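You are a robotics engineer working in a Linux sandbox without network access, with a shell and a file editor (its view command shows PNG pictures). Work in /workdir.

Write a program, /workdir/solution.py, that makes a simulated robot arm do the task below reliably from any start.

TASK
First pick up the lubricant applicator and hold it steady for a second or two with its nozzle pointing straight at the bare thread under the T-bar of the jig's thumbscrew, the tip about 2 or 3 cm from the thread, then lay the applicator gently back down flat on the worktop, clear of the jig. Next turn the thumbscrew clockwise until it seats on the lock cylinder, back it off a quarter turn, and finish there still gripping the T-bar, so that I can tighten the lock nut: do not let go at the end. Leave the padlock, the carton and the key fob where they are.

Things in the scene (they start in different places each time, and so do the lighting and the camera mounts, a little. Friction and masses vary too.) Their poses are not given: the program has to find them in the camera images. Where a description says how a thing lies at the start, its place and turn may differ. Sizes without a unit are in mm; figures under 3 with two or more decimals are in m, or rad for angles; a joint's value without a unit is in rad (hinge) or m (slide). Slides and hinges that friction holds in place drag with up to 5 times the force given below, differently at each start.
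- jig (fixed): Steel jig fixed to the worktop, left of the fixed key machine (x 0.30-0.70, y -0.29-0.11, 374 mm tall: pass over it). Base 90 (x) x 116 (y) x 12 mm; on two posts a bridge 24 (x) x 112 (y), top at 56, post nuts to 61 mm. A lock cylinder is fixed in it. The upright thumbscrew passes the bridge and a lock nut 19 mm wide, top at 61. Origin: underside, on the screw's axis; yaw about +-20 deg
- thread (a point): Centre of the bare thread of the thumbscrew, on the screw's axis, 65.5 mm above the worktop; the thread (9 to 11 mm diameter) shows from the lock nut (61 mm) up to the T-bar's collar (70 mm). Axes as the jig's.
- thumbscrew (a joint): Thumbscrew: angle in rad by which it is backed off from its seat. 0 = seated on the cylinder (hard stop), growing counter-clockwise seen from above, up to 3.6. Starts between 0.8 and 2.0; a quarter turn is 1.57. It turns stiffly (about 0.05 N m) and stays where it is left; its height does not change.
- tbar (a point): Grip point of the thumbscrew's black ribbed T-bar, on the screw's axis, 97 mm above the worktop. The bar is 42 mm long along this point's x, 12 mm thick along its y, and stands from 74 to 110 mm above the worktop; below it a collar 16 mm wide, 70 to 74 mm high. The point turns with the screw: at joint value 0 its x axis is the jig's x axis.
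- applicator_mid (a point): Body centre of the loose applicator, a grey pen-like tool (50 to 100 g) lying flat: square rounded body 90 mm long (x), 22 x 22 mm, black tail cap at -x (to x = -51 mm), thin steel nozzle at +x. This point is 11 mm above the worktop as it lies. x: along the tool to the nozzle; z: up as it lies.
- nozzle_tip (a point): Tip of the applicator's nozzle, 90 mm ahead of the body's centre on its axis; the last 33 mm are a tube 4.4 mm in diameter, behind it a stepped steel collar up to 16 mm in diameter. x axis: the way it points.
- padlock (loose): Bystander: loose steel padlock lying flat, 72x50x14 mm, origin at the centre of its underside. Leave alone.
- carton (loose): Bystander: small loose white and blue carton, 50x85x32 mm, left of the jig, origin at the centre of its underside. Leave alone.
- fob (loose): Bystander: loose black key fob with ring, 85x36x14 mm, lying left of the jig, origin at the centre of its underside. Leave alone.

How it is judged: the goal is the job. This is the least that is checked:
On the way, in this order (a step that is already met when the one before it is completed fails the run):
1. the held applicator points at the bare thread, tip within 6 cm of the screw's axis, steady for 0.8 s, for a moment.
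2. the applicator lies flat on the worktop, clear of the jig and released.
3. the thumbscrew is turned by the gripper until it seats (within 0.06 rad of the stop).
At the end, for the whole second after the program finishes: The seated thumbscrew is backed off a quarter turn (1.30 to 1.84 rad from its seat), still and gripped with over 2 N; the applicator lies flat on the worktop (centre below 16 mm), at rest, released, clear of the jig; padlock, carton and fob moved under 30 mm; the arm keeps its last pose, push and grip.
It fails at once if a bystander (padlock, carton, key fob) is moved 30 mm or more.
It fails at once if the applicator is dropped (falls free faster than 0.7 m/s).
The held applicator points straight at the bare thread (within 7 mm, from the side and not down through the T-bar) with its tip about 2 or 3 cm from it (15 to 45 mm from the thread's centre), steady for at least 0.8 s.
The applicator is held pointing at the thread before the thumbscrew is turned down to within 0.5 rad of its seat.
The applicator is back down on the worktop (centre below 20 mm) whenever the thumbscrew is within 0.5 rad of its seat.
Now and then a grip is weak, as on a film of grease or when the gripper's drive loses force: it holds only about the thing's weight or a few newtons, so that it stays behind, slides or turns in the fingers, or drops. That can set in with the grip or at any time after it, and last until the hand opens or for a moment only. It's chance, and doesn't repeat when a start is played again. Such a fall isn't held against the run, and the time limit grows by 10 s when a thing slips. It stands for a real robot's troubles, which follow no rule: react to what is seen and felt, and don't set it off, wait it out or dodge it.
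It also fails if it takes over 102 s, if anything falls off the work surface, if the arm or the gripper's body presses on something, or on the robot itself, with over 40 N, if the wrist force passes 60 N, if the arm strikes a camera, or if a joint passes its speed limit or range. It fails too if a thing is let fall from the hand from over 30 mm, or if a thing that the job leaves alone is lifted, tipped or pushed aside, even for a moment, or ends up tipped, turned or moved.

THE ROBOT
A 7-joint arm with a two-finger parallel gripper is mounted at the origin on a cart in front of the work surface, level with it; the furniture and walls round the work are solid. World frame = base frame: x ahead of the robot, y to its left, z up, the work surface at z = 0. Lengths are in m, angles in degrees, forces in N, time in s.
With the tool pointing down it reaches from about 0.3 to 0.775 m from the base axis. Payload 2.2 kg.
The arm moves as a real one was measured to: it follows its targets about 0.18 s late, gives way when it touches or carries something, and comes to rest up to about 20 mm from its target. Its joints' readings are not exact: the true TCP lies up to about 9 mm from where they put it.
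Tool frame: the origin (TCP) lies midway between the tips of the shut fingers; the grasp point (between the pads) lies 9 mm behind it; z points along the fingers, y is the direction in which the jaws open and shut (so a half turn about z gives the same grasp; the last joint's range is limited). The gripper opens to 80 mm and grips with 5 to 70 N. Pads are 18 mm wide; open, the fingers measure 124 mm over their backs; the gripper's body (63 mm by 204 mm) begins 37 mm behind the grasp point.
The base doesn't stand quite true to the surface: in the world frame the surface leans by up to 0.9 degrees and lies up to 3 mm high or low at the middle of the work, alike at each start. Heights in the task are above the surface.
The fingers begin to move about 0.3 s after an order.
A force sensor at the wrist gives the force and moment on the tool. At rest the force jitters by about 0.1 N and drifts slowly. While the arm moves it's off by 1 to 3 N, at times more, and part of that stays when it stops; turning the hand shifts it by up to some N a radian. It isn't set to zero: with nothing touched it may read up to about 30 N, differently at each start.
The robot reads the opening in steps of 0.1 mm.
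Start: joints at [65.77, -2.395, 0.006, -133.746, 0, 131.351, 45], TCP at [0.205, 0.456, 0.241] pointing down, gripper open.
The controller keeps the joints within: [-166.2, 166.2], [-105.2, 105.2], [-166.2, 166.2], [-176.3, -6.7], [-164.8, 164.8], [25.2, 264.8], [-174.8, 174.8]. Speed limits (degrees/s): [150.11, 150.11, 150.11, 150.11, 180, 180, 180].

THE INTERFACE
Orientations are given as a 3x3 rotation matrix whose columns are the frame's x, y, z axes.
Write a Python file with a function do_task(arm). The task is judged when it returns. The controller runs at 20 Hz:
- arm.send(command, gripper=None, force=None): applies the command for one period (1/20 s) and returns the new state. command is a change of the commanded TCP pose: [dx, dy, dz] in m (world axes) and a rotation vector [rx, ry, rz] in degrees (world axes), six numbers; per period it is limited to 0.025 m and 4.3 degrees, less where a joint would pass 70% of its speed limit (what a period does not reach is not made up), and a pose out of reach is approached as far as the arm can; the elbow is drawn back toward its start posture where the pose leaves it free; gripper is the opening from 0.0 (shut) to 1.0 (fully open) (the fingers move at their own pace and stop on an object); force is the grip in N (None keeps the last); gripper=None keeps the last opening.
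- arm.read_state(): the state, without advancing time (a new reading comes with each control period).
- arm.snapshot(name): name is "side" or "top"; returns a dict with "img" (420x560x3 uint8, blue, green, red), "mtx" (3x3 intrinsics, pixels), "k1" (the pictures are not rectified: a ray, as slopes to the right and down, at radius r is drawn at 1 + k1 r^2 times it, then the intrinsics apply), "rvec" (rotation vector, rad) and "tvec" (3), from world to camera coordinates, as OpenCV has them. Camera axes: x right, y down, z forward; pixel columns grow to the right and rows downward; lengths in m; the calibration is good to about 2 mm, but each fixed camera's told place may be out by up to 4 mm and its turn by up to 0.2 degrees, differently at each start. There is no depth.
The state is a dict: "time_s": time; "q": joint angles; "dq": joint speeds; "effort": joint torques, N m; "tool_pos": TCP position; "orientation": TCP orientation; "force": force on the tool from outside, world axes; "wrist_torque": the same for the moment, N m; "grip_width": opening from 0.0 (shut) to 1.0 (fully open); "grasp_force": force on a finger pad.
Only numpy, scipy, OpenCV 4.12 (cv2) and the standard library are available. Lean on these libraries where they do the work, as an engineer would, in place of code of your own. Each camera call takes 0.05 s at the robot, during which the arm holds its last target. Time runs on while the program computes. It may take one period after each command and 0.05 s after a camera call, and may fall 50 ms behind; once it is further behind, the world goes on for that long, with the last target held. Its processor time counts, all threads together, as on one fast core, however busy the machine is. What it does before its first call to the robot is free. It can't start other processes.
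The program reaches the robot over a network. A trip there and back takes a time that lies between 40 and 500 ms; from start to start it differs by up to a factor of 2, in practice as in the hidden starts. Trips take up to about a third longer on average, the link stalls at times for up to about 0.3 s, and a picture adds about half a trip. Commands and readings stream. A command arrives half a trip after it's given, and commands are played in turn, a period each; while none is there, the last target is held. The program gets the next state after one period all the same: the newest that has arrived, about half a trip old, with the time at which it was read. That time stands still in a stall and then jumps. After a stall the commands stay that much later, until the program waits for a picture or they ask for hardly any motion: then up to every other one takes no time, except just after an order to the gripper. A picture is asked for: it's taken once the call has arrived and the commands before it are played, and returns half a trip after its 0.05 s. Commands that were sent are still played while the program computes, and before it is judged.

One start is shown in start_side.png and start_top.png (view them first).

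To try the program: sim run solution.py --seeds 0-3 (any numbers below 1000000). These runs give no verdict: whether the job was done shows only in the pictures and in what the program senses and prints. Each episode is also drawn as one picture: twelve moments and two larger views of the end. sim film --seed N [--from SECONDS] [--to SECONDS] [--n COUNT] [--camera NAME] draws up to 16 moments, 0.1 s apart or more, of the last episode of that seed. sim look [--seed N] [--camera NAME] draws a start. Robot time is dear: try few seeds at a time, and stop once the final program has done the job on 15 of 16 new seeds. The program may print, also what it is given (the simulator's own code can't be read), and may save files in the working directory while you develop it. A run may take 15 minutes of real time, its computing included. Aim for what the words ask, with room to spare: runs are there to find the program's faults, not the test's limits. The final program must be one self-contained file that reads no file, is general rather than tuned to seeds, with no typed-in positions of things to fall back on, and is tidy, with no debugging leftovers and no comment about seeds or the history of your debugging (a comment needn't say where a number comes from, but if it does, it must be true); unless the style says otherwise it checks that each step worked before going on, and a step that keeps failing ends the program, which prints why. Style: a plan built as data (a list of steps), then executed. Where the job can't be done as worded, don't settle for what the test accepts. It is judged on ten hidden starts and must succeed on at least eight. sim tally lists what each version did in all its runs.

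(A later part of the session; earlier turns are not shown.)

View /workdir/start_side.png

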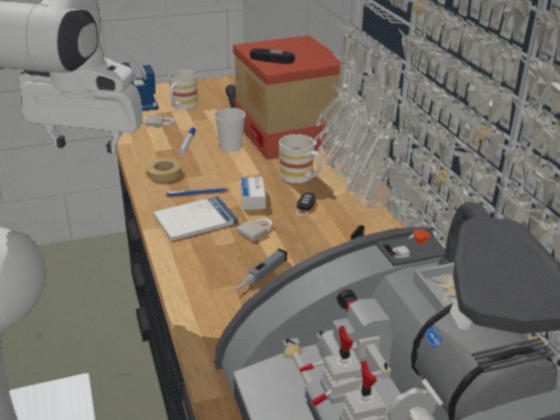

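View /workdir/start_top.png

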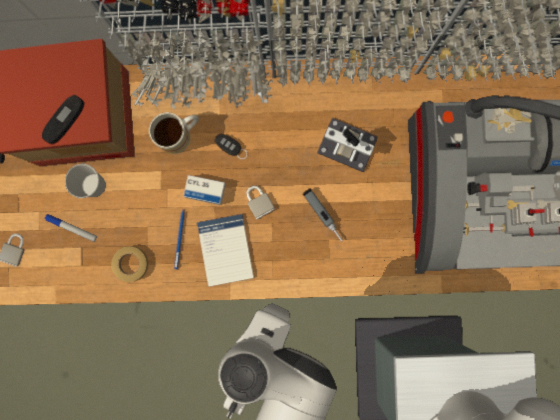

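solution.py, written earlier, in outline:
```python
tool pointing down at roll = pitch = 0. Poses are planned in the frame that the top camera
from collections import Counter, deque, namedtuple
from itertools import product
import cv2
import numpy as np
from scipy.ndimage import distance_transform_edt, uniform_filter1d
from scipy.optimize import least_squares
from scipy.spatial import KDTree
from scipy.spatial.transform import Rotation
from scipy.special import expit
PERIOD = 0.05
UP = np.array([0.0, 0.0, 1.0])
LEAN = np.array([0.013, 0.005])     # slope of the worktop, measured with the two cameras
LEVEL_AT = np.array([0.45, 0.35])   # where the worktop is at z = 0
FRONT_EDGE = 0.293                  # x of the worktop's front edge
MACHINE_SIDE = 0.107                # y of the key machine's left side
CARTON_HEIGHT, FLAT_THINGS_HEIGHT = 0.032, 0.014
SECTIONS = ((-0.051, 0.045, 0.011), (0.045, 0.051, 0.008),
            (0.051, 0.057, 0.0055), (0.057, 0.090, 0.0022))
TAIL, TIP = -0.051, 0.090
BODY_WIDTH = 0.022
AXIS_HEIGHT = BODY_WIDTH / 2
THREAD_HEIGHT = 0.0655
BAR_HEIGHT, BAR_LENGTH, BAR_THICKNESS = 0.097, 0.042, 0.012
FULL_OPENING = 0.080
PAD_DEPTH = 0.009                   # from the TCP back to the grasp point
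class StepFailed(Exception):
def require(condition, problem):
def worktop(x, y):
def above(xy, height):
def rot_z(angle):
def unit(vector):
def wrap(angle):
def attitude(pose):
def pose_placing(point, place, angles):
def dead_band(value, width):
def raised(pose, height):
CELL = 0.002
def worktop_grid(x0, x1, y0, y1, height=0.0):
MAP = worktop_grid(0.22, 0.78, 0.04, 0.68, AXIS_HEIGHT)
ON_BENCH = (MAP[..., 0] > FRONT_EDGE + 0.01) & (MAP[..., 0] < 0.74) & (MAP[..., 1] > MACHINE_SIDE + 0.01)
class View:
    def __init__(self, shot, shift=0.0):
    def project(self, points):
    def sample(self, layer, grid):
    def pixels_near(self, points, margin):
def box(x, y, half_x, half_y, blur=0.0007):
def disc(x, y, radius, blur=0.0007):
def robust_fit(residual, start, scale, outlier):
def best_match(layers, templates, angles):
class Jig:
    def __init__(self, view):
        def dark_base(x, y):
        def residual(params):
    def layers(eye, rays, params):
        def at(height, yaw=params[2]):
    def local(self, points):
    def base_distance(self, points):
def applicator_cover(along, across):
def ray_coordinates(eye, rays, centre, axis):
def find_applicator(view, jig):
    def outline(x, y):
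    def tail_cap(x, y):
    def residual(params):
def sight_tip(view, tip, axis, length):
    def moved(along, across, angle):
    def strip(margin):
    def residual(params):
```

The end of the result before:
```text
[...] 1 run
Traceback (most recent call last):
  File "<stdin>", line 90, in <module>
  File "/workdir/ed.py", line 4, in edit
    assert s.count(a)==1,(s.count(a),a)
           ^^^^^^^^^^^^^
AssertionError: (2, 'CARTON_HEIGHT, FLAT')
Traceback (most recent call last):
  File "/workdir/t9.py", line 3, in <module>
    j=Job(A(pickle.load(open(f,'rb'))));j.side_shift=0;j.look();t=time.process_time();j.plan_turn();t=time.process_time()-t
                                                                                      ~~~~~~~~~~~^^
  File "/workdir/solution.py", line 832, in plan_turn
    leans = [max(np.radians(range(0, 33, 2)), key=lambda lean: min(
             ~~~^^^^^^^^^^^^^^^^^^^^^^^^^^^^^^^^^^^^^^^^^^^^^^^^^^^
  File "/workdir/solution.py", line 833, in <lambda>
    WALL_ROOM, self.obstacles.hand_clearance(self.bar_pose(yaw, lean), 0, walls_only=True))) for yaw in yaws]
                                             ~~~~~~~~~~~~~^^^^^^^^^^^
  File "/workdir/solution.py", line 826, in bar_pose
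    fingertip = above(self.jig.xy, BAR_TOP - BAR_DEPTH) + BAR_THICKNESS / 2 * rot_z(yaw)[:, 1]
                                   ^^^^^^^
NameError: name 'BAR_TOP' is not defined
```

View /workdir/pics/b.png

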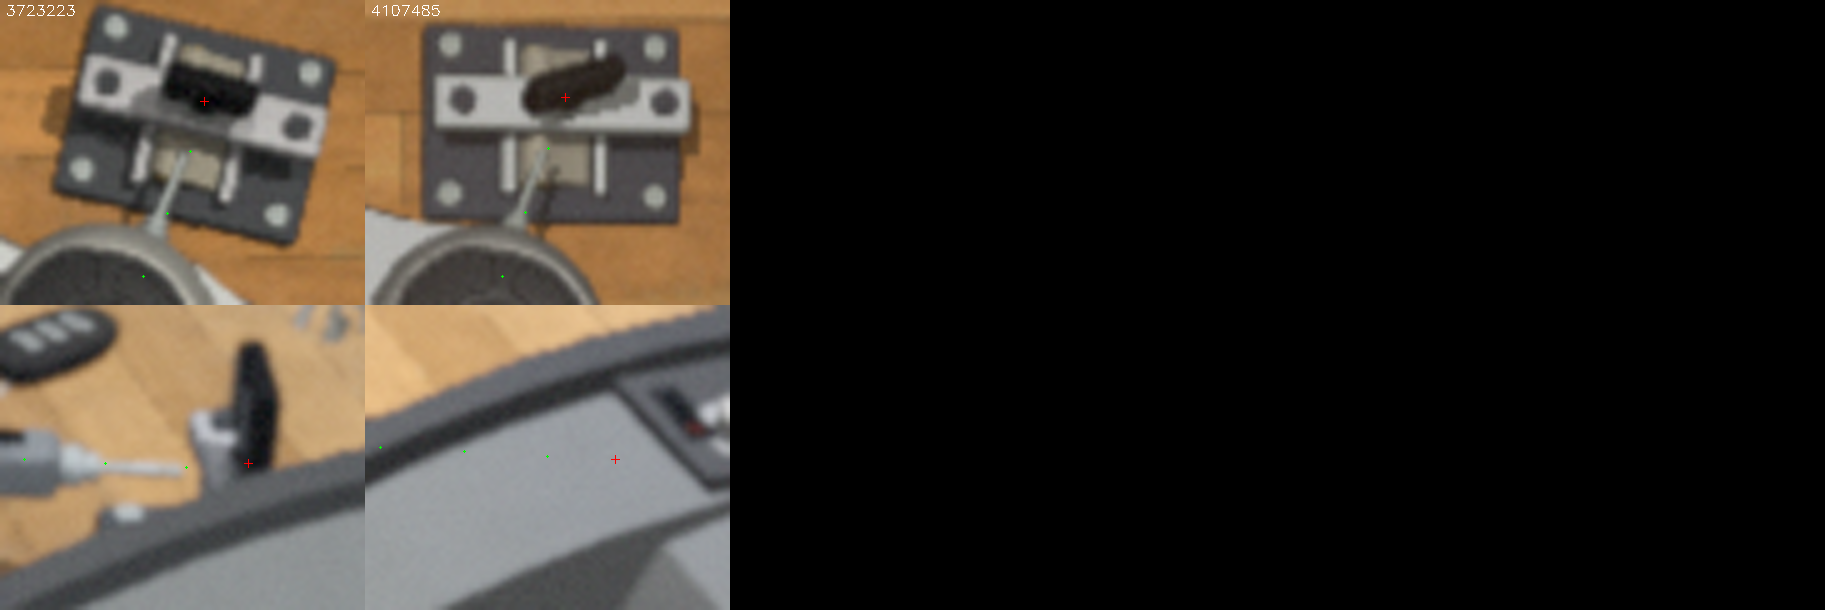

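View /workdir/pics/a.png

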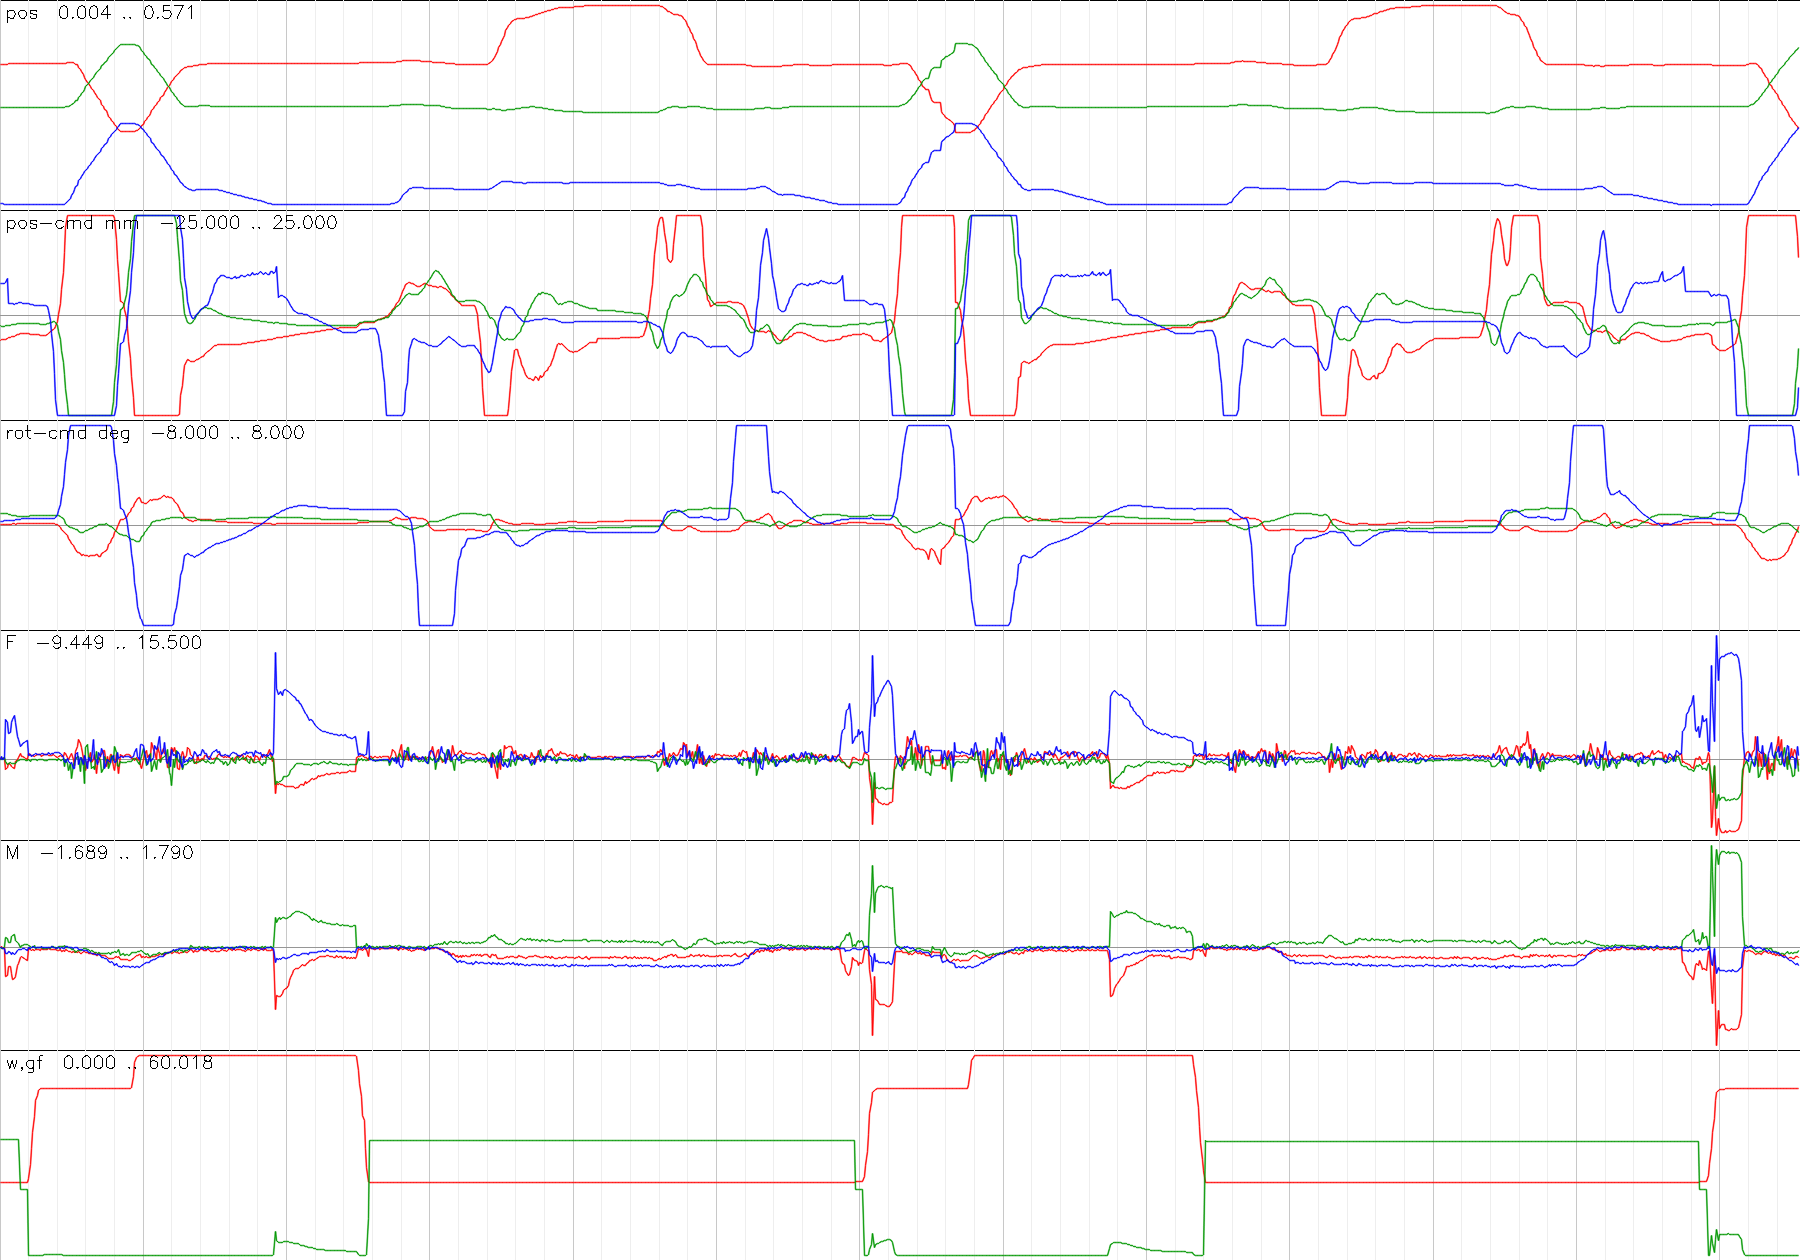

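```bash
cd /workdir; cat > t10.py <<'E'
import sys,pickle
import solution as so
from solution import *
np.set_printoptions(suppress=True,precision=1)
of=so.robust_fit;last={}
def rf(res,st,sc,o):
    f=of(res,st,sc,o);last.update(f=f,st=st);return f
so.robust_fit=rf
def rq(c,p):
    l=sys._getframe(1).f_locals
    if 'seen' in l: print('   %.2f'%(np.std(l['fit'].fun)/np.std(l['seen'])),np.array(last['st'])*1e3,last['f'].x*[1e3,1e3,57],end='')
so.require=rq
T=[]
for i,sg in(('3723223',1),('4107485',-1)):
  S=pickle.load(open('d/S_%s.pkl'%i,'rb'));sh=side_camera_shift(View(S[0][1]),View(S[1][1]))
  for k in range(2,len(S)-1):
    if S[k][0]=='top' and S[k+1][0]=='side' and S[k][2]['tool_pos'][0]<.45:
      st=S[k+1][2];H=st['orientation']@Robot.FLIP;ax=H@[sg*.985,0,-.174];tip=st['tool_pos']+H@[sg*.0886,0,-.008]-[.003,.004,.004]
      vs=View(S[k][1]),View(S[k+1][1],sh);p,d=find_nozzle(*vs,tip,ax,H[:,1]);print('|',(p-tip)*1e3)
      T.append(np.vstack([cv2.resize(cv2.getRectSubPix(im,(40,36),tuple(np.round(v.project(tip-.015*ax))+.5)),None,fx=4,fy=4,interpolation=0) for v,s in zip(vs,S[k:k+2]) for im in(s[1]['img'],cv2.cvtColor((v.grey*255).astype('u1'),8))]))
cv2.imwrite('pics/b.png',np.hstack(T))
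E
python3 t10.py
```

View /workdir/pics/b.png

```text
   0.13 [2. 0. 0.] [2.6 0.6 0.6]   0.23 [4. 1. 0.] [4.  1.  0.9]| [ 2.3 -1.6 -0.9]
   0.13 [3. 2. 0.] [3.3 2.7 1.6]   0.23 [ 5. -2.  0.] [ 4.6 -1.4  0.4]| [ 2.  -3.4  3.3]
   nan [-9. 20.  0.] [-9. 20.  0.]   nan [-2. 21.  0.] [-2. 21.  0.]| [-14.5 -17.  -11.8]
   nan [-9. 22.  0.] [-9. 22.  0.]   0.21 [ 4. -1.  0.] [ 4.4 -1.   0.8]| [-16.4 -16.8  13.8]
   0.16 [-4.  3.  0.] [-4.   3.1  1.8]   nan [-8. 19.  0.] [-8. 19.  0.]| [ -3.4  -3.2 -19.5]
   0.13 [-4.  3.  0.] [-3.4  3.4  2.5]   0.21 [-3. -1.  0.] [-3.  -1.3  0.3]| [-4.6 -1.9  3.8]
   0.19 [-2. -1.  0.] [-2.3 -1.   1.7]   0.17 [-10.   0.   0.] [-1.   1.5  4. ]| [-1.6  1.6 -2.6]
   0.17 [-2. -1.  0.] [-2.5 -1.   1.9]   0.18 [-9.  0.  0.] [-1.   1.9  4.4]| [-1.8  1.4 -3.1]
   0.22 [ 1. -2.  0.] [ 1.5 -1.7  1.4]   0.19 [-7. -1.  0.] [ 2.2 -0.   3.1]| [ 2.1  0.8 -1.2]
   0.20 [ 2. -2.  0.] [ 1.7 -1.6  1.4]   0.18 [-6. -1.  0.] [2.6 0.1 2.8]| [ 2.2  0.8 -1.3]
   0.21 [ 1. -2.  0.] [ 0.9 -2.1  1.1]   0.18 [-5. -2.  0.] [ 2.7 -0.6  2.1]| [ 1.7  1.5 -1.1]
   0.20 [ 2. -2.  0.] [ 1.5 -2.1  0.8]   0.18 [-6. -2.  0.] [ 2.8 -0.2  2.7]| [ 2.2  1.4 -1.4]
/workdir/t10.py:11: RuntimeWarning: invalid value encountered in scalar divide
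  if 'seen' in l: print('   %.2f'%(np.std(l['fit'].fun)/np.std(l['seen'])),np.array(last['st'])*1e3,last['f'].x*[1e3,1e3,57],end='')
```

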